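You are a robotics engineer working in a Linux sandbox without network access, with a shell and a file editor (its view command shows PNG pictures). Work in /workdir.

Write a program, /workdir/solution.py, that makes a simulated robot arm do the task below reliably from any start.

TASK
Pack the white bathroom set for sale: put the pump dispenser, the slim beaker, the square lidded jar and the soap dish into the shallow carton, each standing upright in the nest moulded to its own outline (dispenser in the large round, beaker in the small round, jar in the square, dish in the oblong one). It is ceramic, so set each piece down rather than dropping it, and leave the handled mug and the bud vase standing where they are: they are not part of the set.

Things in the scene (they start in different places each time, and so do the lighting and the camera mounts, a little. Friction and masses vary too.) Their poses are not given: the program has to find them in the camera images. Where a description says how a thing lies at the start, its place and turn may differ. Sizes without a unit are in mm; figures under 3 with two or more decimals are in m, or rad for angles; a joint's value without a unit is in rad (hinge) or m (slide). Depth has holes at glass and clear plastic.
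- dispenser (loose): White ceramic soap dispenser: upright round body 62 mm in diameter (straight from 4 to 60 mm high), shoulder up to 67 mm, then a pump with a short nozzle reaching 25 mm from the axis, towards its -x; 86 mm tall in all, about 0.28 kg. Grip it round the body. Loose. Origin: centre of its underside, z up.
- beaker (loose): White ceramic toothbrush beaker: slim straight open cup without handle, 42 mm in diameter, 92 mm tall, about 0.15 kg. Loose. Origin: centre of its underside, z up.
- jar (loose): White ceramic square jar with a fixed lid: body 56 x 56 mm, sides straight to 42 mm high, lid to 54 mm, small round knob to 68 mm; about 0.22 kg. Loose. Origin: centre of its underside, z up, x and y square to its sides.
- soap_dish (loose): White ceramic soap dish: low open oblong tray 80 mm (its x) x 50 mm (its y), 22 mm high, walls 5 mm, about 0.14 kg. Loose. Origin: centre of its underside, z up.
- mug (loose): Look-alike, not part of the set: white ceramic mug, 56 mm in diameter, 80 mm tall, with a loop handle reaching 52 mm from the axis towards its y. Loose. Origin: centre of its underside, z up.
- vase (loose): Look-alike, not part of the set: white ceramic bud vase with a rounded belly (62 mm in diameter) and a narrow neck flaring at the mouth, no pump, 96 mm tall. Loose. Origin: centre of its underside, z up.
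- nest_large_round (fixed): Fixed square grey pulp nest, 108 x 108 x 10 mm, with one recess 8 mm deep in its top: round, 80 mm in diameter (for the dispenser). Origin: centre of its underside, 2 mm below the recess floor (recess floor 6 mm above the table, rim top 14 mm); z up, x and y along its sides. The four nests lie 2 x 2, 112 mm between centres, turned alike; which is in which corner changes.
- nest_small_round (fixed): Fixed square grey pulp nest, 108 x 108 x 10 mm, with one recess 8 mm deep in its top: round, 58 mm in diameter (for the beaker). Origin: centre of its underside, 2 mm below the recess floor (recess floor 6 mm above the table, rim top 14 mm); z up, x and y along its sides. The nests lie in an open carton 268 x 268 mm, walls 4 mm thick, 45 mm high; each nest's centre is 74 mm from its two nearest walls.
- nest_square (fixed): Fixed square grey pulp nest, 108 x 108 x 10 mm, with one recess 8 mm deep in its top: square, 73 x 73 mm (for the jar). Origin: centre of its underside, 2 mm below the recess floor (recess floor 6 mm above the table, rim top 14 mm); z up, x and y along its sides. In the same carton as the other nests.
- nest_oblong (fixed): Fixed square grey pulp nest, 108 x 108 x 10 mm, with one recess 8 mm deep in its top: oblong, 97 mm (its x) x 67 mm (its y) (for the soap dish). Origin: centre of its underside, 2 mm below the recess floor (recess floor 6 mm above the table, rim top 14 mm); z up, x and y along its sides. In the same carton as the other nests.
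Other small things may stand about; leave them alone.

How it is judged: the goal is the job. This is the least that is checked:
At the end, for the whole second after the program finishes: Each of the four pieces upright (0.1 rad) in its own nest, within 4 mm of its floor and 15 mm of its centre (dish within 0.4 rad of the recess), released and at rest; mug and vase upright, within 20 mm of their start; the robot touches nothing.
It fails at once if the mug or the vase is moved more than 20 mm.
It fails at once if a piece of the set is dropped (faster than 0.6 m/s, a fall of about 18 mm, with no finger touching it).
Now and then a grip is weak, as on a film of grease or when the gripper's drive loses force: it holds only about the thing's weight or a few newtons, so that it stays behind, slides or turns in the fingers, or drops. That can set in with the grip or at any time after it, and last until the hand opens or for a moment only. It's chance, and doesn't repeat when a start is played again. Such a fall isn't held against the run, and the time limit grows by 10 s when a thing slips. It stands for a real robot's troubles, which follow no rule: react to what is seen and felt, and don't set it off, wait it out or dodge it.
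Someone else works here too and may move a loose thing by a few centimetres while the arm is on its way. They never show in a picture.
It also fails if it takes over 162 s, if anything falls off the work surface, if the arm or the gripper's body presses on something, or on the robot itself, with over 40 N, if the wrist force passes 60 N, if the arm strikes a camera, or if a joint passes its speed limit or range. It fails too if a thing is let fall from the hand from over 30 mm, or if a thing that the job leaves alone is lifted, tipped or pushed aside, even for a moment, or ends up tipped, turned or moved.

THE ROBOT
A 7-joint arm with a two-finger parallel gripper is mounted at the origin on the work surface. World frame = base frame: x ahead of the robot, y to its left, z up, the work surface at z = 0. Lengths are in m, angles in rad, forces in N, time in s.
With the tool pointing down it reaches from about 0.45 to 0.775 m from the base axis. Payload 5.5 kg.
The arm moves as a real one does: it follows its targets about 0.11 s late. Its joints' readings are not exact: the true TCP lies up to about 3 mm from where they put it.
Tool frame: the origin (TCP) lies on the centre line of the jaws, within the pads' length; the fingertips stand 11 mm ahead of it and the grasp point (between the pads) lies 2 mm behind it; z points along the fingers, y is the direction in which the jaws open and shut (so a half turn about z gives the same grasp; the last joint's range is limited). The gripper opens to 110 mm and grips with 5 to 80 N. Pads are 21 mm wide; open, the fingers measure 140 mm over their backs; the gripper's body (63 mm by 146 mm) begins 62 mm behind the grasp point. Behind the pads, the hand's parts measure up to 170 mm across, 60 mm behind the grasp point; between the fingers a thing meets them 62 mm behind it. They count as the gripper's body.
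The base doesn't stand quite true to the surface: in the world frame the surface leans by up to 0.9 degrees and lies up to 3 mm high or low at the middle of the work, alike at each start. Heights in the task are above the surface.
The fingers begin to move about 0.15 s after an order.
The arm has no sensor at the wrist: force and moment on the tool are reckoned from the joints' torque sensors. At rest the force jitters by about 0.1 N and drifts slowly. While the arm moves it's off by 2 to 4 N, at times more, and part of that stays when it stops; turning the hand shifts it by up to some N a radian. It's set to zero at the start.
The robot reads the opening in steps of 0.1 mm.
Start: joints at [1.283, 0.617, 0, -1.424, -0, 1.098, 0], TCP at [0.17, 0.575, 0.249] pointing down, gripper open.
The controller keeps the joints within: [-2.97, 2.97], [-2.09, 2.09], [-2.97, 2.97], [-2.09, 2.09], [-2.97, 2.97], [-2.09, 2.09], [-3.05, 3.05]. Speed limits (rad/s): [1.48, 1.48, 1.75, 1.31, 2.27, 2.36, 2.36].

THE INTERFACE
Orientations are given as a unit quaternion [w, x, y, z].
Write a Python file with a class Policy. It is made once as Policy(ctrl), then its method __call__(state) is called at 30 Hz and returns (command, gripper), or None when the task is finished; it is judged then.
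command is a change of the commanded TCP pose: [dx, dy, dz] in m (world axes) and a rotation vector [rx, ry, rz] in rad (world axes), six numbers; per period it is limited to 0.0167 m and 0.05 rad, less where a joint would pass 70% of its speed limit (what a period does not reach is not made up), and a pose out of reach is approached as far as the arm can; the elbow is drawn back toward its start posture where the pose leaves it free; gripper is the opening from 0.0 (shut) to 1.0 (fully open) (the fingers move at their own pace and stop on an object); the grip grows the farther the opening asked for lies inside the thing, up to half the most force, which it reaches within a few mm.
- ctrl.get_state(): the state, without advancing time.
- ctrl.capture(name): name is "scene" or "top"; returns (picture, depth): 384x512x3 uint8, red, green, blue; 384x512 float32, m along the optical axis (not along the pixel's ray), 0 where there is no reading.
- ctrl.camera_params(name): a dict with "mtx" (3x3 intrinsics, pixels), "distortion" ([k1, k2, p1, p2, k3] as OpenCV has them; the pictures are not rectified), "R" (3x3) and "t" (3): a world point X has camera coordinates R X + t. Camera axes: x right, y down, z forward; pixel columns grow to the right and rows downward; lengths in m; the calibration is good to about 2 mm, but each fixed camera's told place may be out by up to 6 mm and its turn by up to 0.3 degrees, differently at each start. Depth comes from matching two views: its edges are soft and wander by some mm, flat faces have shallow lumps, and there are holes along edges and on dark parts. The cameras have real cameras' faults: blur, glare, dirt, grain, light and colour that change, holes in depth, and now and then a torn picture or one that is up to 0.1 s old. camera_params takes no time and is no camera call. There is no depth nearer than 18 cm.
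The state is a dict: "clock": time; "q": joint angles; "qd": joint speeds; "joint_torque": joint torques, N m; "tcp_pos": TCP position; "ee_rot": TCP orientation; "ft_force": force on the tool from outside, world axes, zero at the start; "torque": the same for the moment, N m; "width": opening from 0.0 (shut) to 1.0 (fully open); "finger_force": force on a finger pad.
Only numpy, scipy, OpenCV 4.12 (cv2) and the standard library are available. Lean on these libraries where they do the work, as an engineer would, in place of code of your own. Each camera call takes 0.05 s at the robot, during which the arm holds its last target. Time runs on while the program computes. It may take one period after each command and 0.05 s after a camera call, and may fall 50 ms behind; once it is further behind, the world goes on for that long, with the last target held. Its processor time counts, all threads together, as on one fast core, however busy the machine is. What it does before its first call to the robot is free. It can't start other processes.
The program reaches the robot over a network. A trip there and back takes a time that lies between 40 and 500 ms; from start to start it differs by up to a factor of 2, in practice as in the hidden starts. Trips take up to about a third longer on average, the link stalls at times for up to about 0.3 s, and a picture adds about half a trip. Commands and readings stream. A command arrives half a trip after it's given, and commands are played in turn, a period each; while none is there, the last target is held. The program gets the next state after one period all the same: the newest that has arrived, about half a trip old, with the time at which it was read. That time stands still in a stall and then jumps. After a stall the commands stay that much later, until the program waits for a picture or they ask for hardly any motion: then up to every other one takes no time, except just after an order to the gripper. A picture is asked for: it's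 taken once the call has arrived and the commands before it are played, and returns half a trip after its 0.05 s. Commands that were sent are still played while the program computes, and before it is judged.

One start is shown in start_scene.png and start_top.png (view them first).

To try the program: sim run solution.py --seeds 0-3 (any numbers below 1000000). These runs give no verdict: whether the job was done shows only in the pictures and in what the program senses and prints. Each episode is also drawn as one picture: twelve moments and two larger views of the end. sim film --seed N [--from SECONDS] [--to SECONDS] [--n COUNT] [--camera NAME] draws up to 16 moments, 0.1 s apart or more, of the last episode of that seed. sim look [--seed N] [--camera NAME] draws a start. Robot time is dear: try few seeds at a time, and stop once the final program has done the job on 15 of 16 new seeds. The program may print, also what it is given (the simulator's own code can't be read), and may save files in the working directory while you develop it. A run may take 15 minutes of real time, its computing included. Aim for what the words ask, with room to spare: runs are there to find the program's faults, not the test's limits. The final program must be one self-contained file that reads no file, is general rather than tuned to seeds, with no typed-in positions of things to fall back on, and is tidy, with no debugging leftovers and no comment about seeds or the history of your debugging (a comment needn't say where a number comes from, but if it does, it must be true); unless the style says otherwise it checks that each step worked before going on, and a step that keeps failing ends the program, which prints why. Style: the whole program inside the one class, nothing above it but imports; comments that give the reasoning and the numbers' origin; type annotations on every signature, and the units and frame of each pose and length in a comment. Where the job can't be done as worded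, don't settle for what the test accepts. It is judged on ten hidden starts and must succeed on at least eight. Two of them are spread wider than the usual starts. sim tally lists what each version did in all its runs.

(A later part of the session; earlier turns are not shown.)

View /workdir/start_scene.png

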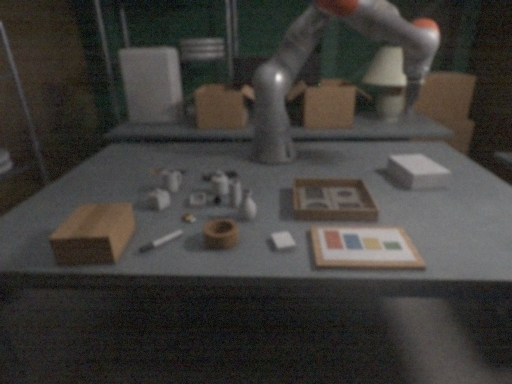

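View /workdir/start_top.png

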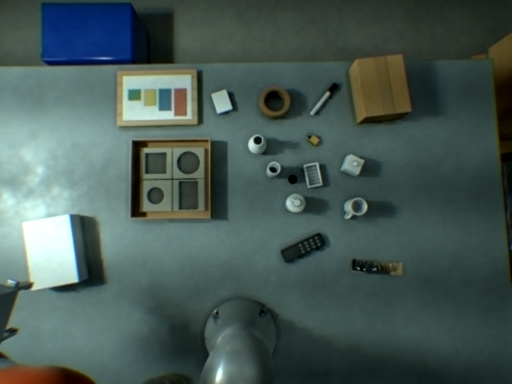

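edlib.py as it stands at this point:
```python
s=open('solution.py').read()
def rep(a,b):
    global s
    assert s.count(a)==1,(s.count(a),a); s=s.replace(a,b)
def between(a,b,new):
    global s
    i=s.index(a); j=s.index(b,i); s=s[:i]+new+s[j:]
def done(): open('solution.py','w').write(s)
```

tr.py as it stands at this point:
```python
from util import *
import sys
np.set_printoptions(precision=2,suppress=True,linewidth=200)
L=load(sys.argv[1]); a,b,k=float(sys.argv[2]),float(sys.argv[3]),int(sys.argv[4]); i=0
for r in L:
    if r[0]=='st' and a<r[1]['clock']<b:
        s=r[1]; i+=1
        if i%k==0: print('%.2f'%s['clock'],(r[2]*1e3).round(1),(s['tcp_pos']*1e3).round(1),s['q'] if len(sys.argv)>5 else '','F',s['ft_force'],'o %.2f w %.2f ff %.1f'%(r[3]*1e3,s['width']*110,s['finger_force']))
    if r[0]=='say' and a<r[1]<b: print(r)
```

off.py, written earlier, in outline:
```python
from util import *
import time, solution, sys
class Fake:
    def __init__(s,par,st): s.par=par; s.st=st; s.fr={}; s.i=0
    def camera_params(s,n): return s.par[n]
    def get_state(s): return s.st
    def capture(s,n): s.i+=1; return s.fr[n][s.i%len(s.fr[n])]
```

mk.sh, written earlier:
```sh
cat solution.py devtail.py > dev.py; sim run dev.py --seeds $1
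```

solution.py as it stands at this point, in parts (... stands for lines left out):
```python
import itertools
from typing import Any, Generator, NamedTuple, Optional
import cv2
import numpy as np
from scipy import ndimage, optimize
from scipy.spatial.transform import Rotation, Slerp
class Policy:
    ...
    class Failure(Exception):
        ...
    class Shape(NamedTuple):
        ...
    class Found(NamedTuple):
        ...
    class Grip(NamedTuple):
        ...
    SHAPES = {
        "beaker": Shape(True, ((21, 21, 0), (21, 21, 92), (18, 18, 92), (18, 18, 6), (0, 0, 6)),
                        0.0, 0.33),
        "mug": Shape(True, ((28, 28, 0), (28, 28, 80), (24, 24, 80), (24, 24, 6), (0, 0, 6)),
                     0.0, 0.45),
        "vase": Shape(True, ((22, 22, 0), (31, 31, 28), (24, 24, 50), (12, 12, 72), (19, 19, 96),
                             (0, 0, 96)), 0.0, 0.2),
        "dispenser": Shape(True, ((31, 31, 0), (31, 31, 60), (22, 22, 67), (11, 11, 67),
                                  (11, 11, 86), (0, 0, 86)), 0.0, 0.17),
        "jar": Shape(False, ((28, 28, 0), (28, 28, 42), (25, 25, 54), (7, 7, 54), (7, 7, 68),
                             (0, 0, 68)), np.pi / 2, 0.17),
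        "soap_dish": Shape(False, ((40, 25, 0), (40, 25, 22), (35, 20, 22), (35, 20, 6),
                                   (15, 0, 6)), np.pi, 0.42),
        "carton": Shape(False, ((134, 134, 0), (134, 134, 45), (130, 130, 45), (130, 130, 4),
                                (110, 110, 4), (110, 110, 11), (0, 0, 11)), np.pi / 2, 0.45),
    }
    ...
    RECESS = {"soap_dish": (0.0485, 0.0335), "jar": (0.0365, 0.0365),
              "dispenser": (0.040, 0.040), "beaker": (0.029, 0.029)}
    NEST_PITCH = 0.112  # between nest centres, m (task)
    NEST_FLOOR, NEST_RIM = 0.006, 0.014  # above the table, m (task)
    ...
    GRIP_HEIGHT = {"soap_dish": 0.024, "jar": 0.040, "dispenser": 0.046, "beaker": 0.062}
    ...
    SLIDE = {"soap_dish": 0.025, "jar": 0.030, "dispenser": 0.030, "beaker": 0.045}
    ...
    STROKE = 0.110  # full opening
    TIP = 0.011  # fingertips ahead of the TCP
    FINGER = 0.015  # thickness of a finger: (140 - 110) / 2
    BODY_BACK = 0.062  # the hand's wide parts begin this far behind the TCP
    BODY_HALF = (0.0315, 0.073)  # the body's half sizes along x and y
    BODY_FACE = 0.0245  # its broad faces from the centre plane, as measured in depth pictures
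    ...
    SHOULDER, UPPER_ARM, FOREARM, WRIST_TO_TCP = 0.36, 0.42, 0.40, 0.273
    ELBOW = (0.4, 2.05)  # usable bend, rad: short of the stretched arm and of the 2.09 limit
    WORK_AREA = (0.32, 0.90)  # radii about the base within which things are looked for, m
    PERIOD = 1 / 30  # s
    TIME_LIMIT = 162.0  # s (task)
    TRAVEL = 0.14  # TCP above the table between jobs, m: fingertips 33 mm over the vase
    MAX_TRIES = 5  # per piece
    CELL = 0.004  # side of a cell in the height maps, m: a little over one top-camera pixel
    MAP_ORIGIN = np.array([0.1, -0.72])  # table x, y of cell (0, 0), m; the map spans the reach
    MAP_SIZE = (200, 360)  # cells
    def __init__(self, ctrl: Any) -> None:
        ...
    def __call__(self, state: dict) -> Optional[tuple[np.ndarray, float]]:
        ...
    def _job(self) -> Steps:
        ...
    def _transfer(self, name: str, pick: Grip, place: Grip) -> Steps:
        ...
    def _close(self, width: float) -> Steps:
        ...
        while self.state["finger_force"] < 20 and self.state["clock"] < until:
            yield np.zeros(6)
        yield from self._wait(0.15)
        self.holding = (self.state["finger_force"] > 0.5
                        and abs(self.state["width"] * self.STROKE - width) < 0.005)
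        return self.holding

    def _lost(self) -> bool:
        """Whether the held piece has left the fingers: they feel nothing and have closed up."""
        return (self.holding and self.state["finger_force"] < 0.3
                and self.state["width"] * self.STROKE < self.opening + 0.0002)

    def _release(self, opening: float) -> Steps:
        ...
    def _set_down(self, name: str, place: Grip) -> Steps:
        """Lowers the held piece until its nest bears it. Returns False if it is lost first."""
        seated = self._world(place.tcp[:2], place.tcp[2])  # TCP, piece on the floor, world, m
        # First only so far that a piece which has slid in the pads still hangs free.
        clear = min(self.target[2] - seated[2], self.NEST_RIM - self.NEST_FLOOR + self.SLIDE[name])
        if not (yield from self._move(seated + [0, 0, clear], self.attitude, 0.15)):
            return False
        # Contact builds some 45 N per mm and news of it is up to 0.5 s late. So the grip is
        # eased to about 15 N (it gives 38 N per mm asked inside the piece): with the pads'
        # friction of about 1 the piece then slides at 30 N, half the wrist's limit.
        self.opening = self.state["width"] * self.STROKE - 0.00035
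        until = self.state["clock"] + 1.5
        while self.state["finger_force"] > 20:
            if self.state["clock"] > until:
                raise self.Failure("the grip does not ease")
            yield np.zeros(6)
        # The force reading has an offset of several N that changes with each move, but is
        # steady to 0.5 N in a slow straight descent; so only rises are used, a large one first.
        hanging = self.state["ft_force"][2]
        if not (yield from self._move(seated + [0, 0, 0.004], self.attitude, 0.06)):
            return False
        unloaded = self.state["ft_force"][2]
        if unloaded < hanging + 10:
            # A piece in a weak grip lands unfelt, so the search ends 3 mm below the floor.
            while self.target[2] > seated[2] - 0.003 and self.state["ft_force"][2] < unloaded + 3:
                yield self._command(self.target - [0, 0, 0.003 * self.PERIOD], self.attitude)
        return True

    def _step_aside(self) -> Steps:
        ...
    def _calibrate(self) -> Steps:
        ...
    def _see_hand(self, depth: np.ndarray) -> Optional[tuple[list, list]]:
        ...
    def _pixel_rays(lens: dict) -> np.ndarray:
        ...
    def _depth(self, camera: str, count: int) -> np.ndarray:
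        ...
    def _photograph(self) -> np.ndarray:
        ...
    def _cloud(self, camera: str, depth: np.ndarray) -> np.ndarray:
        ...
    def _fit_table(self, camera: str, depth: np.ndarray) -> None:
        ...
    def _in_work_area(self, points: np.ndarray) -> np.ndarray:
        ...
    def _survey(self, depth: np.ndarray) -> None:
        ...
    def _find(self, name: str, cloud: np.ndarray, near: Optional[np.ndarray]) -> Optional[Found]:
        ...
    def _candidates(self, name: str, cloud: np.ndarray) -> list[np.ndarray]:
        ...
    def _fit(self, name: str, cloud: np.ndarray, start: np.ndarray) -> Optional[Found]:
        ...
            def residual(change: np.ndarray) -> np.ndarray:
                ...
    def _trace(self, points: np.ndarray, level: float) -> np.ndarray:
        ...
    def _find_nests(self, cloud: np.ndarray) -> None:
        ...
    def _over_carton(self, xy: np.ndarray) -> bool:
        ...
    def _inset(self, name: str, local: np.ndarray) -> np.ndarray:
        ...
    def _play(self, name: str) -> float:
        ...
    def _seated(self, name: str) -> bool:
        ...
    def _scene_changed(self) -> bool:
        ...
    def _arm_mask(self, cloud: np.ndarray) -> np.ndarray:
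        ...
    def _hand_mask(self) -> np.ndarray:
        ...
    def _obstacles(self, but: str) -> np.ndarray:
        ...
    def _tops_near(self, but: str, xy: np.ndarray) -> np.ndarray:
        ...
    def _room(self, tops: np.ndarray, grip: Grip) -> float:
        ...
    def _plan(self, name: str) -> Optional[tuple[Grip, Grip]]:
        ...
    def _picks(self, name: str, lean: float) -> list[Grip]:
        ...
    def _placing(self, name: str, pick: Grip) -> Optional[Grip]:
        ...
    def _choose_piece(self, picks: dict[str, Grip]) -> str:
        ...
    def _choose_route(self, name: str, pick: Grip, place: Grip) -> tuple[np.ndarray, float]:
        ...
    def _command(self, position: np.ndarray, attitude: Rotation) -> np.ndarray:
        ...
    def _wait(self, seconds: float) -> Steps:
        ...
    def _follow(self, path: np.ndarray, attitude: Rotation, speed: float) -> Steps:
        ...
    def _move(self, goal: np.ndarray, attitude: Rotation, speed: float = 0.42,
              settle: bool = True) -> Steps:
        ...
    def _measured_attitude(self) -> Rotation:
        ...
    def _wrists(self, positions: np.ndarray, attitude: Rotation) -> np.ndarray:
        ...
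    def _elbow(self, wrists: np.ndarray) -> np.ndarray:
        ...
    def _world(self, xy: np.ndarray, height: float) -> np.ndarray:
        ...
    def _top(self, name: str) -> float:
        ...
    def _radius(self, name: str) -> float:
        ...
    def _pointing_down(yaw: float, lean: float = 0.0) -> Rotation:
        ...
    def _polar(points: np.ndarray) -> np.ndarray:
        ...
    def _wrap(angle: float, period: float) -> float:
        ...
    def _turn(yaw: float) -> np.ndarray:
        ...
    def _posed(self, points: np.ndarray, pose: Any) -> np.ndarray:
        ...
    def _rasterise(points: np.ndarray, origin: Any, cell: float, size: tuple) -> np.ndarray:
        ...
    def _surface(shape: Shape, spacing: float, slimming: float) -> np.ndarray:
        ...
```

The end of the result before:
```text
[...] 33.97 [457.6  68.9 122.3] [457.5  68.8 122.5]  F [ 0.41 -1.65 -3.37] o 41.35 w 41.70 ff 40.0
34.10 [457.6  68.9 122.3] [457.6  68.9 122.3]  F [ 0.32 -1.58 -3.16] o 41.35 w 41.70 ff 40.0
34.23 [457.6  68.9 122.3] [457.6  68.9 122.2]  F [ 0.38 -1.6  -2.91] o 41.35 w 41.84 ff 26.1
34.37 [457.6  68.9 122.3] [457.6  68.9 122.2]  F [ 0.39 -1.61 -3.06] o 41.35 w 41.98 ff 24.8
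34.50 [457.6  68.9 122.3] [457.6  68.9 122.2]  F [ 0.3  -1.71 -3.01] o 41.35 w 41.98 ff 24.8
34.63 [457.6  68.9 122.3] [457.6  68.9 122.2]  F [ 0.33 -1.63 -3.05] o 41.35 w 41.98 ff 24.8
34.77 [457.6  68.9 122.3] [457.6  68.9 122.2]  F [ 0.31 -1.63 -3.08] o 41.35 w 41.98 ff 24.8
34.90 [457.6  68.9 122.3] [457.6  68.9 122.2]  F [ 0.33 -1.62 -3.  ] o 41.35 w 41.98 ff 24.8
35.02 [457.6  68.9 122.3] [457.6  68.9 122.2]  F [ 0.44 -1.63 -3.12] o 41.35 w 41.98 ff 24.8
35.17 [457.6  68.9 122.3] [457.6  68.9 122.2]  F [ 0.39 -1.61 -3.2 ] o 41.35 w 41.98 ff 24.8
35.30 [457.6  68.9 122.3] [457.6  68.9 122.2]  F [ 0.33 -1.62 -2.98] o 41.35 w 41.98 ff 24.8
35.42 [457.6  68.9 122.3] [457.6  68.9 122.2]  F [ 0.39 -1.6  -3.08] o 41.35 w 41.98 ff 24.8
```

```bash
cd /workdir; python3 - <<'E'
from edlib import *
between('        # Contact builds some 45 N','        # The force reading has an offset','''        yield from self._ease()
''')
rep('''    def _lost(self)''','''    def _ease(self) -> Steps:
        """Eases the grip to about 14 N before the piece meets the nest.

        Contact builds some 45 N per mm and news of it is up to 0.5 s late. With the pads'
        friction of about 1, the eased piece slides at 28 N instead, half the wrist's limit,
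        yet is still held by ten times its weight."""
        # Pads that press with 40 N spring back by 0.3 mm, which is what then keeps the grip.
        self.opening = self.state["width"] * self.STROKE - 0.00005
        for _ in range(4):
            until = self.state["clock"] + 0.9
            while self.state["clock"] < until:
                if self.state["finger_force"] < 18:
                    return
                yield np.zeros(6)
            self.opening += (self.state["finger_force"] - 14) / 40e3  # measured: 40 N per mm
        raise self.Failure("the grip does not ease")

    def _lost(self)''')
done()
E
sh mk.sh 0-3
```

```text
seed 0: ran (83.45 s, 1.14 s of it while the program computed)
  peaks (forces smoothed over 0.04 s; joint_speed as a share of its limit): {'wrist_N': 23.54, 'joint_speed': 0.54}
  printed:
    log 632697
       5.8 calib [1.6 1.2 0.4]
       5.8 look 
       5.8 go soap_dish merit 14.6/9.4 lean 0.00 open 104 shift 0 [ 0.58  -0.127  0.024]
      12.9  grip w 79.7 cmd 77.5 F 39.6 r 0.594 True
      20.7  set soap_dish dz -1.5 dF 4.7 Ff 17.3 took 4.2 True
      23.2 look  [soap_dish off [0.3 0.9] yaw -0.01 play 7.2 base 5.3 mis 0.34]
      23.2 go beaker merit 16.5/14.9 lean 0.00 open 66 shift 0 [ 0.468 -0.269  0.062]
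      32.0  grip w 41.7 cmd 39.5 F 40.0 r 0.540 True
      40.3  set beaker dz -0.7 dF 3.1 Ff 17.1 took 4.4 True
      42.8 look  [beaker off [0.  0.1] yaw 0.00 play 7.9 base 1.0 mis 0.17]
      42.8 go jar merit 16.1/15.0 lean 0.00 open 80 shift 0 [ 0.568 -0.346  0.04 ]
      50.5  grip w 57.0 cmd 53.5 F 38.6 r 0.665 True
      58.4  set jar dz -1.2 dF 2.9 Ff 17.6 took 4.2 True
      61.2 look  [jar off [0.1 0.4] yaw -0.01 play 7.7 base 5.3 mis 0.11]
      61.2 go dispenser merit 16.5/15.0 lean 0.00 open 86 shift 0 [ 0.419 -0.447  0.046]
      69.3  grip w 60.9 cmd 59.5 F 40.0 r 0.612 True
      78.0  set dispenser dz -0.8 dF 4.0 Ff 12.3 took 4.3 True
      80.4 look  [dispenser off [0.1 0.6] yaw 0.00 play 8.4 base 5.3 mis 0.10]
    all four pieces seen seated at 80.4 s
seed 1: ran (74.89 s, 1.18 s of it while the program computed)
  peaks (forces smoothed over 0.04 s; joint_speed as a share of its limit): {'wrist_N': 31.12, 'joint_speed': 0.57}
  printed:
    log 741610
       5.3 calib [-3.3  7.4 -4.5]
       5.3 look 
       5.3 go jar merit 16.2/14.4 lean 0.00 open 80 shift 0 [0.684 0.015 0.04 ]
      11.9  grip w 56.0 cmd 53.5 F 39.4 r 0.685 True
      17.9  set jar dz -1.7 dF 8.6 Ff 15.7 took 3.9 True
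      20.2 look  [jar off [1.4 0.4] yaw 0.05 play 5.8 base 6.9 mis 0.11]
      20.2 go dispenser merit 16.5/14.9 lean 0.00 open 86 shift 0 [ 0.472 -0.164  0.046]
      26.4  grip w 61.3 cmd 59.5 F 40.0 r 0.500 True
      33.7  set dispenser dz -2.4 dF 5.3 Ff 16.6 took 4.5 True
      36.1 look  [dispenser off [-0.7  0.3] yaw 0.00 play 8.2 base 5.9 mis 0.10]
      36.1 go beaker merit 16.5/14.9 lean 0.00 open 66 shift 0 [ 0.555 -0.254  0.062]
      42.6  grip w 41.4 cmd 39.5 F 40.0 r 0.611 True
      52.7  set beaker dz -2.9 dF 6.3 Ff 16.0 took 5.7 True
      54.6 look  [beaker off [-1.6 -0.4] yaw 0.00 play 6.4 base 5.8 mis 0.19]
      54.6 go soap_dish merit 16.0/13.8 lean 0.00 open 74 shift 0 [ 0.361 -0.426  0.024]
      61.6  grip w 49.5 cmd 47.5 F 40.0 r 0.559 True
      70.2  set soap_dish dz -3.0 dF 0.4 Ff 11.6 took 4.5 True
      72.3 look  [soap_dish off [-0.8  0. ] yaw 0.00 play 7.7 base 5.7 mis 0.32]
    all four pieces seen seated at 72.3 s
seed 2: ran (77.73 s, 1.17 s of it while the program computed)
  peaks (forces smoothed over 0.04 s; joint_speed as a share of its limit): {'wrist_N': 34.17, 'joint_speed': 0.55}; upsets: ['dispenser was moved 19 mm at 7.5 s']
  printed:
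    log 326434
       5.6 calib [3.  2.8 0. ]
       5.6 look 
       5.6 go dispenser merit 16.5/14.9 lean 0.00 open 86 shift 0 [ 0.44  -0.088  0.046]
       8.9 CHANGED at z 0.137
    dispenser: something was moved; looking again
      11.2 look  MOVED dispenser [14.5 -7.9] mis 0.08
      11.2 go dispenser merit 16.5/14.9 lean 0.00 open 86 shift 0 [ 0.454 -0.096  0.046]
      17.4  grip w 61.3 cmd 59.5 F 40.0 r 0.464 True
      23.3  set dispenser dz -1.0 dF 5.6 Ff 15.2 took 3.7 True
      25.8 look  [dispenser off [-0.   1.5] yaw 0.00 play 7.5 base 5.9 mis 0.08]
      25.8 go jar merit 16.1/14.8 lean 0.00 open 80 shift 0 [ 0.697 -0.168  0.04 ]
      32.8  grip w 56.1 cmd 53.5 F 39.3 r 0.717 True
      40.5  set jar dz -2.0 dF 3.4 Ff 16.3 took 4.7 True
      43.2 look  [jar off [-1.5  1. ] yaw -0.00 play 6.8 base 4.4 mis 0.13]
      43.2 go soap_dish merit 16.1/13.7 lean 0.00 open 74 shift 0 [ 0.412 -0.26   0.024]
      50.0  grip w 49.5 cmd 47.5 F 39.8 r 0.488 True
      56.4  set soap_dish dz -1.6 dF 10.5 Ff 14.8 took 3.8 True
      59.1 look  [soap_dish off [0.1 0. ] yaw -0.00 play 8.4 base 5.1 mis 0.29]
      59.1 go beaker merit 16.5/14.9 lean 0.00 open 66 shift 0 [ 0.594 -0.268  0.062]
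      65.8  grip w 40.6 cmd 39.5 F 40.0 r 0.651 True
      73.1  set beaker dz -1.5 dF 9.6 Ff 8.6 took 4.1 True
      75.0 look  [beaker off [-1.4 -0.1] yaw 0.00 play 6.6 base 6.4 mis 0.14]
    all four pieces seen seated at 75.0 s
seed 3: ran (72.73 s, 1.24 s of it while the program computed)
  peaks (forces smoothed over 0.04 s; joint_speed as a share of its limit): {'wrist_N': 28.97, 'joint_speed': 0.62}; upsets: ['dispenser was moved 25 mm at 7.6 s']
  printed:
    log 709903
       5.5 calib [-0.2 -2.7  1.5]
       5.5 look 
       5.5 go jar merit 16.2/14.3 lean 0.00 open 80 shift 0 [ 0.476 -0.12   0.04 ]
       8.6 CHANGED at z 0.140
    jar: something was moved; looking again
      10.8 look  MOVED dispenser [-14.   20.5] mis 0.09
      10.8 go jar merit 16.2/14.3 lean 0.00 open 80 shift 0 [ 0.476 -0.119  0.04 ]
      17.0  grip w 55.6 cmd 53.5 F 39.8 r 0.491 True
      22.3  set jar dz 1.1 dF 4.2 Ff 13.9 took 3.0 True
      24.7 look  [jar off [ 0.5 -0.1] yaw 0.01 play 7.8 base 4.7 mis 0.14]
      24.7 go beaker merit 16.5/15.0 lean 0.00 open 66 shift 0 [ 0.626 -0.135  0.062]
      30.7  grip w 41.7 cmd 39.5 F 40.0 r 0.641 True
      36.8  set beaker dz -0.3 dF 6.1 Ff 17.7 took 3.7 True
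      39.1 look  [beaker off [-0.3  0.1] yaw 0.00 play 7.6 base 10.8 mis 0.31]
      39.1 go dispenser merit 16.5/15.0 lean 0.00 open 86 shift 0 [ 0.498 -0.279  0.046]
      45.8  grip w 60.9 cmd 59.5 F 40.0 r 0.571 True
      52.1  set dispenser dz 1.2 dF 4.4 Ff 17.4 took 3.1 True
      54.2 look  [dispenser off [-0.1  0.1] yaw 0.00 play 8.8 base 7.9 mis 0.07]
      54.2 go soap_dish merit 16.0/13.9 lean 0.00 open 74 shift 0 [ 0.599 -0.356  0.024]
      60.9  grip w 49.2 cmd 47.5 F 39.9 r 0.697 True
      67.2  set soap_dish dz 0.7 dF 7.2 Ff 17.1 took 3.5 True
      69.9 look  [soap_dish off [-0.2  0. ] yaw 0.00 play 8.2 base 5.4 mis 0.34]
    all four pieces seen seated at 69.9 s
seed 0 drawn, picture: /workdir/pics/film_38_0.png
seed 1 drawn, picture: /workdir/pics/film_38_1.png
seed 2 drawn, picture: /workdir/pics/film_38_2.png
seed 3 drawn, picture: /workdir/pics/film_38_3.png
4 run
```

View /workdir/pics/film_38_2.png

```bash
cd /workdir; python3 tr.py 326434 64.5 73.8 5 | cut -c1-130;  python3 tr.py 741610 69 71 2
```

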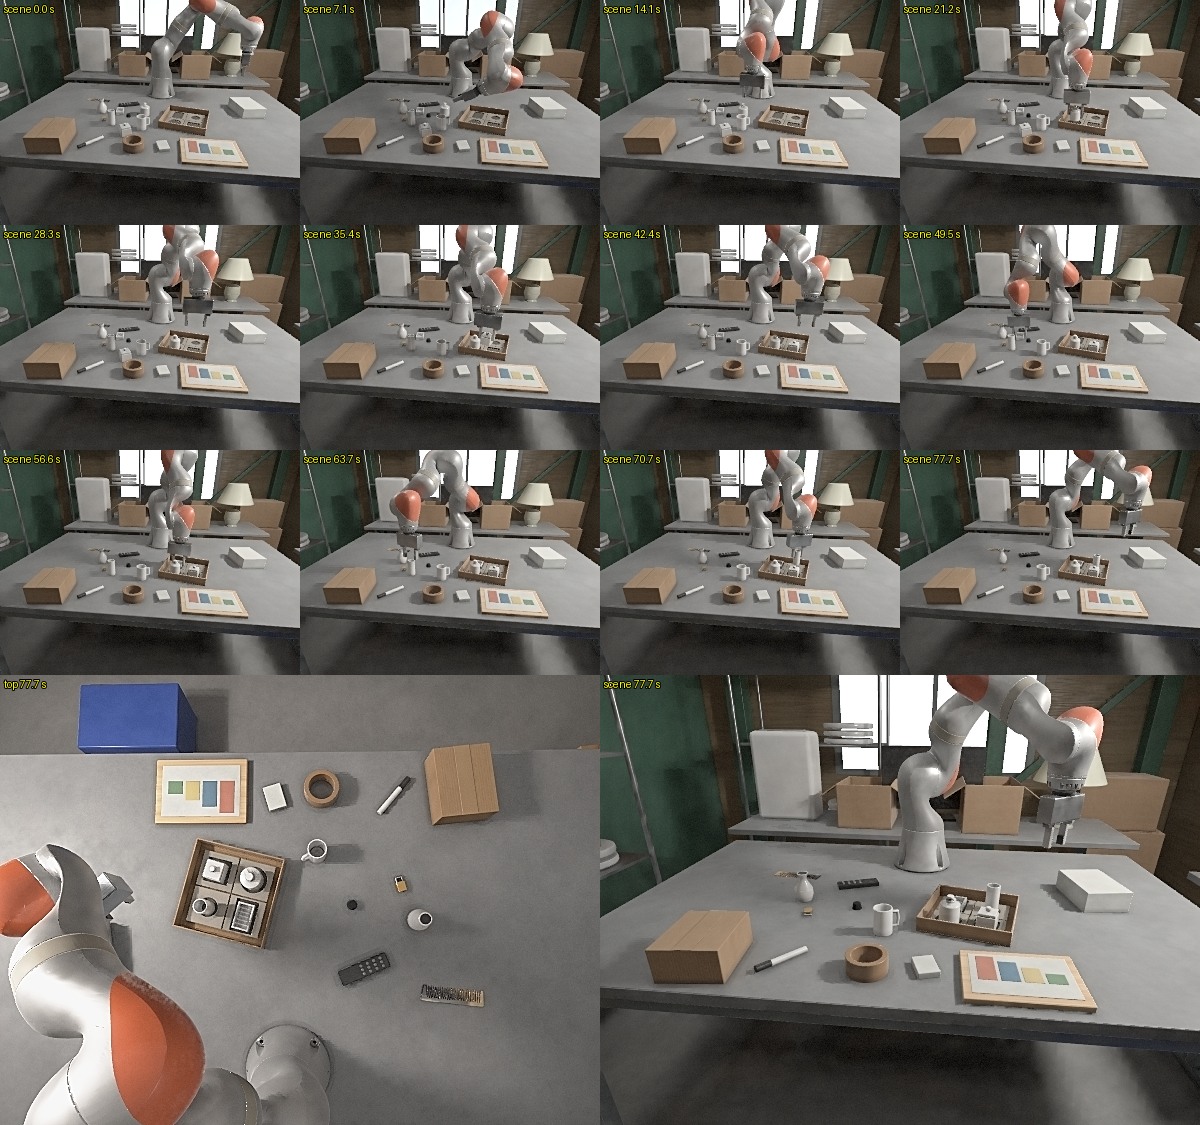

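```text
64.66 [ 593.7 -267.8   57.4] [ 593.6 -267.8   69. ]  F [-2.5  -1.69 -0.8 ] o 66.00 w 66.01 ff 0.0
64.83 [ 593.7 -267.8   57.4] [ 593.5 -267.8   59. ]  F [-2.7  -2.47  0.35] o 66.00 w 66.01 ff 0.0
64.99 [ 593.7 -267.8   57.4] [ 593.6 -267.8   57.4]  F [-2.72 -2.39  1.02] o 56.00 w 66.01 ff 0.0
65.17 [ 593.7 -267.8   57.4] [ 593.7 -267.8   57.4]  F [-2.62 -2.43  1.27] o 46.00 w 63.47 ff 0.0
65.33 [ 593.7 -267.8   57.4] [ 593.7 -267.8   57.4]  F [-2.75 -2.41  1.15] o 39.50 w 54.71 ff 0.0
65.49 [ 593.7 -267.8   57.4] [ 593.7 -267.8   57.4]  F [-2.69 -2.39  1.14] o 39.50 w 44.81 ff 0.0
65.66 [ 593.7 -267.8   57.4] [ 593.7 -267.8   57.4]  F [-2.72 -2.1   1.24] o 39.50 w 40.57 ff 40.0
('say', 65.7583, ' grip w 40.6 cmd 39.5 F 40.0 r 0.651 True')
65.83 [ 593.7 -267.8   60.5] [ 593.7 -267.8   57.4]  F [-2.68 -2.13  1.16] o 39.50 w 40.57 ff 40.0
65.98 [ 593.7 -267.8   76.3] [ 593.5 -267.7   58.1]  F [-2.42 -2.   -2.15] o 39.50 w 40.57 ff 40.0
66.16 [ 593.7 -267.8  100. ] [ 593.5 -267.7   68.7]  F [-2.24 -1.86 -3.25] o 39.50 w 40.57 ff 40.0
66.33 [ 593.7 -267.8  123.7] [ 593.6 -267.8   90.1]  F [-2.25 -1.37 -1.97] o 39.50 w 40.57 ff 40.0
66.48 [ 593.7 -267.8  142.1] [ 593.7 -267.8  112.5]  F [-3.79 -2.37 -2.07] o 39.50 w 40.57 ff 40.0
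66.65 [ 593.3 -266.8  147.4] [ 593.7 -267.8  134.5]  F [-2.6  -1.09 -2.44] o 39.50 w 40.57 ff 40.0
66.83 [ 586.8 -247.   147.6] [ 593.7 -267.7  146.1]  F [-2.98 -1.7  -2.12] o 39.50 w 40.57 ff 40.0
66.99 [ 571.6 -203.9  148. ] [ 590.1 -257.3  147.3]  F [-2.91 -3.13 -2.34] o 39.50 w 40.57 ff 40.0
67.17 [ 553.9 -158.   148.5] [ 577.6 -220.5  147.7]  F [-1.78 -2.19 -2.4 ] o 39.50 w 40.57 ff 40.0
67.33 [ 535.4 -112.5  148.9] [ 560.8 -174.8  148.3]  F [-0.42 -1.74 -1.95] o 39.50 w 40.57 ff 40.0
67.49 [516.6 -67.  149.3] [ 543.5 -131.4  148.7]  F [-3.96 -2.21 -2.5 ] o 39.50 w 40.57 ff 40.0
67.67 [498.5 -21.3 149.8] [523.8 -83.6 149.1]  F [-2.34 -2.12 -2.18] o 39.50 w 40.57 ff 40.0
67.83 [482.7  25.3 150.2] [506.3 -40.3 149.6]  F [-3.09 -2.24 -1.73] o 39.50 w 40.57 ff 40.0
67.99 [470.9  73.  150.7] [489.4   5.8 150. ]  F [-2.38 -2.13 -2.25] o 39.50 w 40.57 ff 40.0
68.17 [464.2 121.7 151.2] [475.2  55.4 150.5]  F [-2.41 -2.91 -1.81] o 39.50 w 40.57 ff 40.0
68.32 [462.2 170.8 151.8] [467.2  98.8 151. ]  F [-1.42 -2.52 -1.93] o 39.50 w 40.57 ff 40.0
68.50 [463.  216.7 152.3] [463.  152.6 151.5]  F [-0.75 -2.8  -2.62] o 39.50 w 40.57 ff 40.0
68.67 [463.9 238.5 152.5] [462.9 200.8 152.1]  F [-1.52  0.52 -1.35] o 39.50 w 40.57 ff 40.0
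68.83 [464.  239.6 152.5] [463.6 231.3 152.4]  F [-1.03  0.33 -1.96] o 39.50 w 40.57 ff 40.0
68.99 [464.  239.6 151.1] [463.9 239.3 152.5]  F [-0.95 -3.   -1.9 ] o 39.50 w 40.57 ff 40.0
69.16 [464.  239.6 138.8] [464.  239.6 152.1]  F [-0.77 -3.24 -1.43] o 39.50 w 40.57 ff 40.0
69.33 [464.  239.6 124.5] [464.1 239.6 144.7]  F [-1.43 -2.21 -0.35] o 39.50 w 40.57 ff 40.0
69.49 [464.  239.6 121.5] [463.9 239.6 130.2]  F [-2.55 -2.47 -1.15] o 39.50 w 40.57 ff 40.0
69.66 [464.  239.6 121.5] [463.8 239.5 122.2]  F [-2.79 -2.04 -1.78] o 40.52 w 40.57 ff 40.0
69.83 [464.  239.6 121.5] [463.9 239.6 121.5]  F [-2.79 -2.15 -1.  ] o 40.52 w 40.57 ff 40.0
69.99 [464.  239.6 120.9] [463.9 239.6 121.5]  F [-2.89 -2.12 -0.94] o 40.52 w 40.71 ff 8.9
70.17 [464.  239.6 115.4] [463.9 239.6 121.4]  F [-2.93 -2.03 -0.6 ] o 40.52 w 40.71 ff 8.7
70.33 [464.  239.6 105.9] [464.  239.6 118.6]  F [-2.64 -1.56  0.01] o 40.52 w 40.71 ff 8.7
70.49 [464.  239.6  96.1] [464.  239.6 110.8]  F [-2.55 -1.26 -0.75] o 40.52 w 40.71 ff 8.7
70.66 [464.  239.6  86.3] [463.9 239.6 101.1]  F [-1.19 -2.7  -0.48] o 40.52 w 40.71 ff 8.7
70.83 [464.  239.6  77.1] [463.9 239.6  91.3]  F [-1.54 -2.2   0.54] o 40.52 w 40.71 ff 8.7
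71.00 [464.  239.6  72.7] [463.9 239.6  81.1]  F [-1.12 -2.91 -0.27] o 40.52 w 40.71 ff 8.7
71.14 [464.  239.6  72.5] [463.9 239.6  75. ]  F [-1.22 -2.57 -1.46] o 40.52 w 40.71 ff 8.7
71.32 [464.  239.6  72.1] [463.9 239.6  72.6]  F [-1.27 -1.99 -0.93] o 40.52 w 40.71 ff 8.7
71.48 [464.  239.6  71.6] [463.9 239.6  72.3]  F [-1.28 -1.85 -0.71] o 40.52 w 40.71 ff 8.7
71.67 [464.  239.6  71.1] [463.9 239.6  71.8]  F [-1.4  -1.74 -0.54] o 40.52 w 40.71 ff 8.7
71.83 [464.  239.6  70.6] [463.9 239.6  71.3]  F [-1.41 -1.89 -0.41] o 40.52 w 40.71 ff 8.7
71.98 [464.  239.6  70.1] [463.9 239.6  70.9]  F [-1.38 -1.91 -0.28] o 40.52 w 40.71 ff 8.7
72.15 [464.  239.6  69.6] [463.9 239.6  70.4]  F [-1.31 -1.83  0.12] o 40.52 w 40.71 ff 8.7
72.33 [464.  239.6  69.1] [463.9 239.6  69.8]  F [-1.08 -1.61  0.56] o 40.52 w 40.71 ff 8.7
72.49 [464.  239.6  68.6] [463.9 239.6  69.3]  F [-1.12 -1.34  0.33] o 40.52 w 40.71 ff 8.7
72.66 [464.  239.6  68.1] [463.9 239.6  68.8]  F [-0.97 -1.25  0.33] o 40.52 w 40.71 ff 8.7
72.83 [464.  239.6  67.6] [463.9 239.6  68.3]  F [-1.19 -1.21  0.43] o 40.52 w 40.71 ff 8.7
72.99 [464.  239.6  67.1] [463.9 239.6  67.8]  F [-1.17 -1.24  0.72] o 40.52 w 40.71 ff 8.7
('say', 73.0583, ' set beaker dz -1.5 dF 9.6 Ff 8.6 took 4.1 True')
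73.16 [464.  239.6  67. ] [464.  239.6  67.6]  F [-4.9  -1.91 16.82] o 54.00 w 40.71 ff 8.2
73.33 [464.  239.6  67. ] [464.  239.8  67.4]  F [-5.63 -1.89 20.3 ] o 54.00 w 40.71 ff 7.9
73.50 [464.  239.6  69.8] [464.  239.6  67. ]  F [-1.22 -1.32  2.38] o 54.00 w 53.57 ff 0.0
73.66 [464.  239.6  92.4] [463.9 239.6  67.3]  F [-1.2  -0.9   0.95] o 54.00 w 54.00 ff 0.0
69.04 [556.2 286.3  32.3] [556.1 286.3  33. ]  F [-5.47  0.16 -1.19] o 49.43 w 49.76 ff 11.6
69.11 [556.2 286.3  32.1] [556.1 286.3  32.8]  F [-5.4   0.01 -1.11] o 49.43 w 49.76 ff 11.6
69.17 [556.2 286.3  31.9] [556.1 286.3  32.6]  F [-5.57  0.08 -0.9 ] o 49.43 w 49.76 ff 11.6
69.24 [556.2 286.3  31.7] [556.1 286.3  32.4]  F [-5.61  0.06 -0.84] o 49.43 w 49.76 ff 11.6
69.31 [556.2 286.3  31.5] [556.1 286.3  32.2]  F [-5.56 -0.11 -0.81] o 49.43 w 49.76 ff 11.6
69.38 [556.2 286.3  31.3] [556.1 286.3  32. ]  F [-5.76 -0.27 -0.65] o 49.43 w 49.76 ff 11.6
69.45 [556.2 286.3  31.1] [556.1 286.3  31.7]  F [-5.76 -0.33 -0.58] o 49.43 w 49.76 ff 11.6
69.50 [556.2 286.3  30.9] [556.1 286.3  31.6]  F [-5.75 -0.16 -0.61] o 49.43 w 49.76 ff 11.6
69.58 [556.2 286.3  30.7] [556.1 286.3  31.3]  F [-5.91 -0.3  -0.82] o 49.43 w 49.76 ff 11.6
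69.63 [556.2 286.3  30.5] [556.1 286.3  31.2]  F [-5.81 -0.27 -0.62] o 49.43 w 49.76 ff 11.6
69.72 [556.2 286.3  30.3] [556.1 286.3  30.9]  F [-5.83 -0.31 -0.68] o 49.43 w 49.76 ff 11.6
69.78 [556.2 286.3  30.1] [556.1 286.3  30.7]  F [-5.79 -0.22 -0.65] o 49.43 w 49.76 ff 11.6
69.85 [556.2 286.3  29.9] [556.1 286.3  30.5]  F [-5.83 -0.35 -0.91] o 49.43 w 49.76 ff 11.6
69.91 [556.2 286.3  29.7] [556.1 286.3  30.4]  F [-6.09 -0.31 -0.81] o 49.43 w 49.76 ff 11.6
69.97 [556.2 286.3  29.5] [556.1 286.3  30.2]  F [-5.75 -0.2  -0.78] o 49.43 w 49.76 ff 11.6
70.04 [556.2 286.3  29.3] [556.1 286.3  30. ]  F [-5.65 -0.27 -0.93] o 49.43 w 49.76 ff 11.6
70.12 [556.2 286.3  29.1] [556.1 286.3  29.7]  F [-5.82 -0.45 -0.76] o 49.43 w 49.76 ff 11.6
70.17 [556.2 286.3  28.9] [556.1 286.3  29.6]  F [-5.69 -0.37 -0.87] o 49.43 w 49.76 ff 11.6
('say', 70.2167, ' set soap_dish dz -3.0 dF 0.4 Ff 11.6 took 4.5 True')
70.24 [556.2 286.3  28.9] [556.1 286.3  29.4]  F [-5.67 -0.28 -0.8 ] o 62.00 w 49.76 ff 11.6
70.32 [556.2 286.3  28.9] [556.1 286.3  29.1]  F [-5.77 -0.32 -0.82] o 62.00 w 49.76 ff 11.6
70.38 [556.2 286.3  28.9] [556.1 286.3  29. ]  F [-5.8  -0.43 -0.8 ] o 62.00 w 49.76 ff 11.6
70.45 [556.2 286.3  28.9] [556.1 286.3  28.9]  F [-5.78 -0.39 -0.7 ] o 62.00 w 49.76 ff 11.6
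70.51 [556.2 286.3  28.9] [556.1 286.3  28.9]  F [-5.72 -0.5   0.72] o 62.00 w 56.54 ff 0.0
70.58 [556.2 286.3  29.8] [556.2 286.3  28.9]  F [-5.64 -0.56  0.83] o 62.00 w 60.93 ff 0.0
70.65 [556.2 286.3  34.3] [556.2 286.3  28.9]  F [-5.64 -0.45  0.77] o 62.00 w 61.77 ff 0.0
70.70 [556.2 286.3  42.4] [556.2 286.3  28.9]  F [-5.7  -0.51  0.62] o 62.00 w 61.91 ff 0.0
70.78 [556.2 286.3  54. ] [556.1 286.3  29.7]  F [-5.36 -0.13 -0.78] o 62.00 w 61.91 ff 0.0
70.84 [556.2 286.3  69.3] [556.  286.2  32.4]  F [-5.07 -0.02 -1.79] o 62.00 w 62.06 ff 0.0
70.91 [556.2 286.3  85.4] [556.  286.2  38.6]  F [-5.47  0.12 -2.64] o 62.00 w 62.06 ff 0.0
70.97 [556.2 286.3 101.6] [556.  286.2  48.3]  F [-5.38  0.02 -2.64] o 62.00 w 62.06 ff 0.0
```

```bash
cd /workdir; python3 - <<'E'
from edlib import *
rep('''        # Pads that press with 40 N spring back by 0.3 mm, which is what then keeps the grip.
        self.opening = self.state["width"] * self.STROKE - 0.00005
''','''        # 14 N takes an order 0.35 mm inside the piece; the pads, pressed in by 0.3 mm at 40 N,
        # spring back and supply most of that.
        self.opening = (self.state["width"] * self.STROKE - 0.00035
                        + 0.0003 * self.state["finger_force"] / 40)
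''')
rep("so the search ends 3 mm below the floor.","so the search ends 6 mm below the floor.")
rep("self.target[2] > seated[2] - 0.003 and","self.target[2] > seated[2] - 0.006 and")
done()
E
cat > conf.py <<'E'
from off import *
res={}
for f,c,shots in starts():
    P=solution.Policy(c); D=P._photograph(); P._survey(D)
    cloud=P._cloud('top',D).reshape(-1,3); cloud[~P._in_work_area(cloud)|(cloud[:,2]>.13)]=np.nan
    for n in P.things:
        res.setdefault((n,'SELF'),[]).append(P.things[n].misfit)
        for m,t in P.things.items():
            if m!=n:
                r=P._fit(n,cloud,t.pose)
                if r: res.setdefault((n,m),[]).append(r.misfit)
    for t in P.things.values(): cloud[t.pixels]=np.nan
    for n in P.things:
        for s in P._candidates(n,cloud):
            r=P._fit(n,cloud,s)
            if r: res.setdefault((n,'clutter'),[]).append(r.misfit)
for k,v in sorted(res.items()):
    if k[1]=='SELF' or min(v)<.7: print(k,'%.2f %.2f'%(min(v),max(v)))
E
OMP_NUM_THREADS=1 python3 conf.py; sh mk.sh 4-11 > r1.txt; grep -v -e ' go ' -e 'printed' -e drawn r1.txt
```

```text
('beaker', 'SELF') 0.12 0.27
('beaker', 'clutter') 0.68 0.84
('beaker', 'dispenser') 0.57 1.96
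('beaker', 'jar') 0.50 1.07
('beaker', 'mug') 0.66 1.06
('beaker', 'vase') 0.50 2.24
('dispenser', 'SELF') 0.08 0.13
('dispenser', 'beaker') 0.42 0.67
('dispenser', 'clutter') 0.35 0.94
('dispenser', 'jar') 0.25 0.31
('dispenser', 'mug') 0.43 0.64
('dispenser', 'vase') 0.23 0.34
('jar', 'SELF') 0.09 0.14
('jar', 'beaker') 0.49 0.65
('jar', 'clutter') 0.64 1.21
('jar', 'dispenser') 0.31 0.42
('jar', 'mug') 0.57 0.70
('jar', 'vase') 0.37 0.50
('mug', 'SELF') 0.18 0.36
('mug', 'dispenser') 0.53 1.26
('mug', 'jar') 0.60 0.98
('mug', 'vase') 0.63 1.46
('soap_dish', 'SELF') 0.26 0.36
('soap_dish', 'clutter') 0.50 0.80
('vase', 'SELF') 0.08 0.18
('vase', 'beaker') 0.35 0.63
('vase', 'clutter') 0.43 0.91
('vase', 'dispenser') 0.24 0.34
('vase', 'jar') 0.35 0.41
('vase', 'mug') 0.57 0.74
seed 4: ran (73.9 s, 1.83 s of it while the program computed)
  peaks (forces smoothed over 0.04 s; joint_speed as a share of its limit): {'wrist_N': 21.68, 'joint_speed': 0.66}
    log 537566
       5.6 calib [-1.8  2.9 -7.4]
       5.6 look 
      12.7  grip w 50.3 cmd 47.5 F 38.8 r 0.699 True
      20.0  set soap_dish dz -1.4 dF 4.2 Ff 16.9 took 4.6 True
      22.5 look  [soap_dish off [-0.7 -0.1] yaw 0.01 play 7.7 base 6.6 mis 0.37]
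      28.7  grip w 56.3 cmd 53.5 F 39.2 r 0.476 True
      35.6  set jar dz -1.5 dF 3.3 Ff 15.7 took 3.8 True
      38.0 look  [jar off [0.1 0. ] yaw 0.02 play 7.7 base 7.9 mis 0.10]
      44.8  grip w 61.1 cmd 59.5 F 40.0 r 0.655 True
      51.8  set dispenser dz -1.5 dF 4.0 Ff 17.0 took 4.1 True
      54.3 look  [dispenser off [ 0.8 -0.2] yaw 0.00 play 8.2 base 4.9 mis 0.10]
      61.5  grip w 41.3 cmd 39.5 F 40.0 r 0.540 True
      69.0  set beaker dz -1.4 dF 8.2 Ff 16.7 took 4.1 True
      71.2 look  [beaker off [-0.1  0.1] yaw 0.00 play 7.9 base 7.6 mis 0.18]
    all four pieces seen seated at 71.2 s
seed 5: ran (78.43 s, 0.99 s of it while the program computed)
  peaks (forces smoothed over 0.04 s; joint_speed as a share of its limit): {'wrist_N': 26.83, 'joint_speed': 0.57}
    log 642604
       5.6 calib [-0.4  0.7 -1.1]
       5.6 look 
      12.6  grip w 80.0 cmd 77.5 F 39.3 r 0.564 True
      20.7  set soap_dish dz -0.8 dF 5.1 Ff 16.8 took 4.9 True
      24.5 look  [soap_dish off [0.4 0.1] yaw -0.00 play 8.0 base 5.4 mis 0.34]
      31.0  grip w 61.1 cmd 59.5 F 40.0 r 0.468 True
      39.1  set dispenser dz -0.9 dF 3.9 Ff 15.7 took 4.8 True
      41.5 look  [dispenser off [-0.9 -1.5] yaw 0.00 play 7.3 base 7.1 mis 0.09]
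      48.5  grip w 55.6 cmd 53.5 F 40.0 r 0.572 True
      55.5  set jar dz -1.5 dF 8.3 Ff 8.8 took 3.8 True
      58.3 look  [jar off [ 2.3 -0.5] yaw 0.04 play 5.2 base 5.9 mis 0.09]
      65.5  grip w 41.6 cmd 39.5 F 40.0 r 0.663 True
      73.3  set beaker dz -1.1 dF 5.6 Ff 17.0 took 4.2 True
      75.8 look  [beaker off [-0.4  0.3] yaw 0.00 play 7.5 base 5.0 mis 0.16]
    all four pieces seen seated at 75.8 s
seed 6: ran (75.37 s, 1.79 s of it while the program computed)
  peaks (forces smoothed over 0.04 s; joint_speed as a share of its limit): {'wrist_N': 30.94, 'joint_speed': 0.56}
    log 772399
       5.8 calib [-1.1  1.1 -3.1]
       5.8 look 
      12.9  grip w 40.9 cmd 39.5 F 40.0 r 0.675 True
      19.7  set beaker dz 0.2 dF 6.5 Ff 14.7 took 4.1 True
      21.9 look  [beaker off [-1.3  0.4] yaw 0.00 play 6.6 base 5.5 mis 0.15]
      28.8  grip w 60.9 cmd 59.5 F 40.0 r 0.501 True
      35.1  set dispenser dz -0.0 dF 5.2 Ff 15.8 took 3.6 True
      37.7 look  [dispenser off [-0.6  0.5] yaw 0.00 play 8.2 base 5.9 mis 0.10]
      45.2  grip w 49.3 cmd 47.5 F 40.0 r 0.626 True
      52.1  set soap_dish dz 0.7 dF 4.8 Ff 14.3 took 3.4 True
      54.8 look  [soap_dish off [-1.6 -0.1] yaw -0.00 play 6.9 base 5.8 mis 0.31]
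      62.1  grip w 55.6 cmd 53.5 F 40.0 r 0.649 True
      69.8  set jar dz 0.8 dF 3.3 Ff 8.6 took 3.6 True
      72.4 look  [jar off [-5.4  0.7] yaw -0.03 play 2.2 base 6.4 mis 0.09]
    all four pieces seen seated at 72.4 s
seed 7: ran (75.04 s, 1.23 s of it while the program computed)
  peaks (forces smoothed over 0.04 s; joint_speed as a share of its limit): {'wrist_N': 31.4, 'joint_speed': 0.52}
    log 549452
       5.7 calib [-2.7  0.1 -1.7]
       5.7 look 
      11.8  grip w 55.6 cmd 53.5 F 40.0 r 0.550 True
      19.1  set jar dz -0.7 dF 3.7 Ff 9.6 took 4.2 True
      21.7 look  [jar off [ 0.1 -0.6] yaw -0.01 play 7.7 base 5.8 mis 0.10]
      28.8  grip w 49.3 cmd 47.5 F 40.0 r 0.721 True
      34.9  set soap_dish dz 0.2 dF 3.1 Ff 14.5 took 3.2 True
      37.5 look  [soap_dish off [-0.1 -0.1] yaw -0.00 play 8.4 base 6.1 mis 0.29]
      44.7  grip w 41.0 cmd 39.5 F 40.0 r 0.633 True
      52.9  set beaker dz -0.2 dF 5.3 Ff 16.8 took 4.3 True
      55.1 look  [beaker off [-1.2 -2.3] yaw 0.00 play 5.4 base 5.4 mis 0.15]
      63.0  grip w 60.9 cmd 59.5 F 40.0 r 0.584 True
      70.2  set dispenser dz -0.0 dF 4.6 Ff 17.5 took 3.4 True
      72.3 look  [dispenser off [-1.8 -2.1] yaw 0.00 play 6.2 base 7.4 mis 0.08]
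    all four pieces seen seated at 72.3 s
seed 8: ran (76.56 s, 1.33 s of it while the program computed)
  peaks (forces smoothed over 0.04 s; joint_speed as a share of its limit): {'wrist_N': 30.87, 'joint_speed': 0.57}; upsets: ['dispenser was moved 16 mm at 5.4 s']
    log 665871
       5.7 calib [-1.3 -2.8  1.6]
       5.7 look 
       8.8 CHANGED at z 0.139
    soap_dish: something was moved; looking again
      10.8 look  MOVED dispenser [ 8.8 13.1] mis 0.08
      16.9  grip w 49.6 cmd 47.5 F 39.6 r 0.436 True
      22.9  set soap_dish dz -0.9 dF 6.8 Ff 16.7 took 3.9 True
      25.6 look  [soap_dish off [-0.1 -0.1] yaw 0.01 play 8.2 base 5.9 mis 0.32]
      31.9  grip w 61.2 cmd 59.5 F 40.0 r 0.598 True
      37.9  set dispenser dz -0.4 dF 6.0 Ff 15.4 took 3.4 True
      40.0 look  [dispenser off [-0.3  0. ] yaw 0.00 play 8.7 base 3.2 mis 0.09]
      46.9  grip w 55.6 cmd 53.5 F 39.9 r 0.583 True
      54.1  set jar dz -0.0 dF 6.8 Ff 11.8 took 3.8 True
      57.7 look  [jar off [ 0.3 -0. ] yaw 0.00 play 8.1 base 5.3 mis 0.09]
      64.6  grip w 41.3 cmd 39.5 F 40.0 r 0.697 True
      71.9  set beaker dz -0.3 dF 5.5 Ff 17.0 took 3.8 True
      74.1 look  [beaker off [ 0.1 -0. ] yaw 0.00 play 7.9 base 7.7 mis 0.19]
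    all four pieces seen seated at 74.1 s
seed 9: ran (79.15 s, 1.43 s of it while the program computed)
  peaks (forces smoothed over 0.04 s; joint_speed as a share of its limit): {'wrist_N': 20.64, 'joint_speed': 0.44}; upsets: ['dispenser was moved 22 mm at 24.1 s']
    log 527417
       5.4 calib [ 4.4  6.  -0.6]
       5.4 look 
      11.5  grip w 49.8 cmd 47.5 F 39.3 r 0.588 True
      18.3  set soap_dish dz -0.5 dF 9.6 Ff 16.6 took 4.6 True
      20.6 look  [soap_dish off [-0.8 -0.2] yaw 0.01 play 7.4 base 5.7 mis 0.38]
      24.2 CHANGED at z 0.137
    beaker: something was moved; looking again
      26.9 look  MOVED dispenser [-18.5 -12.1] mis 0.07
      33.3  grip w 41.1 cmd 39.5 F 40.0 r 0.501 True
      41.2  set beaker dz -0.2 dF 7.0 Ff 15.7 took 5.0 True
      43.4 look  [beaker off [-1.3 -0.8] yaw 0.00 play 6.5 base 4.4 mis 0.20]
      50.2  grip w 55.6 cmd 53.5 F 39.8 r 0.704 True
      56.8  set jar dz 2.1 dF 6.2 Ff 8.3 took 2.9 True
      59.0 look  [jar off [0.  0.3] yaw -0.00 play 8.1 base 6.8 mis 0.10]
      66.2  grip w 60.8 cmd 59.5 F 40.0 r 0.565 True
      74.1  set dispenser dz -0.0 dF 2.5 Ff 12.8 took 3.9 True
      76.4 look  [dispenser off [ 0.1 -0.4] yaw 0.00 play 8.6 base 7.8 mis 0.10]
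    all four pieces seen seated at 76.4 s
seed 10: ran (75.28 s, 1.1 s of it while the program computed)
  peaks (forces smoothed over 0.04 s; joint_speed as a share of its limit): {'wrist_N': 29.9, 'joint_speed': 0.54}
    log 156648
       6.1 calib [-4.3  1.9  2.8]
       6.1 look 
      12.2  grip w 40.6 cmd 39.5 F 40.0 r 0.660 True
      19.2  set beaker dz -2.2 dF 9.9 Ff 13.2 took 4.6 True
      21.4 look  [beaker off [-1.  -1.3] yaw 0.00 play 6.4 base 6.3 mis 0.14]
      28.2  grip w 49.5 cmd 47.5 F 40.0 r 0.560 True
      34.7  set soap_dish dz -1.9 dF 7.5 Ff 11.1 took 4.1 True
      37.1 look  [soap_dish off [0.8 0. ] yaw -0.00 play 7.6 base 5.0 mis 0.35]
      44.1  grip w 60.9 cmd 59.5 F 40.0 r 0.612 True
      52.2  set dispenser dz -3.9 dF 5.5 Ff 12.1 took 4.9 True
      54.6 look  [dispenser off [1.3 0.5] yaw 0.00 play 7.6 base 4.8 mis 0.11]
      62.1  grip w 55.6 cmd 53.5 F 40.0 r 0.643 True
      70.0  set jar dz -3.2 dF 3.5 Ff 8.8 took 4.4 True
      72.4 look  [jar off [ 2.  -0.1] yaw -0.00 play 6.5 base 5.4 mis 0.11]
    all four pieces seen seated at 72.4 s
seed 11: ran (82.22 s, 1.17 s of it while the program computed)
  peaks (forces smoothed over 0.04 s; joint_speed as a share of its limit): {'wrist_N': 38.36, 'joint_speed': 0.57}
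    log 383286
       6.0 calib [-7.   1.9 -2.1]
       6.0 look 
      12.8  grip w 61.1 cmd 59.5 F 40.0 r 0.495 True
      22.4  set dispenser dz -1.7 dF 5.2 Ff 15.8 took 5.3 True
      24.7 look  [dispenser off [-1.6 -1. ] yaw 0.00 play 7.1 base 5.9 mis 0.11]
      32.4  grip w 41.3 cmd 39.5 F 40.0 r 0.678 True
      40.9  set beaker dz -2.4 dF 6.6 Ff 16.5 took 5.0 True
      43.6 look  [beaker off [-1.6  0.4] yaw 0.00 play 6.4 base 5.4 mis 0.16]
      51.7  grip w 49.3 cmd 47.5 F 40.0 r 0.629 True
      60.3  set soap_dish dz -1.3 dF 9.1 Ff 15.0 took 4.4 True
      63.1 look  [soap_dish off [-0.4  1. ] yaw 0.00 play 7.6 base 5.1 mis 0.31]
      69.9  grip w 55.6 cmd 53.5 F 40.0 r 0.518 True
      77.0  set jar dz -1.7 dF 4.3 Ff 8.8 took 4.3 True
      79.3 look  [jar off [-0.1  0.3] yaw 0.01 play 8.0 base 5.3 mis 0.09]
    all four pieces seen seated at 79.3 s
8 run
```

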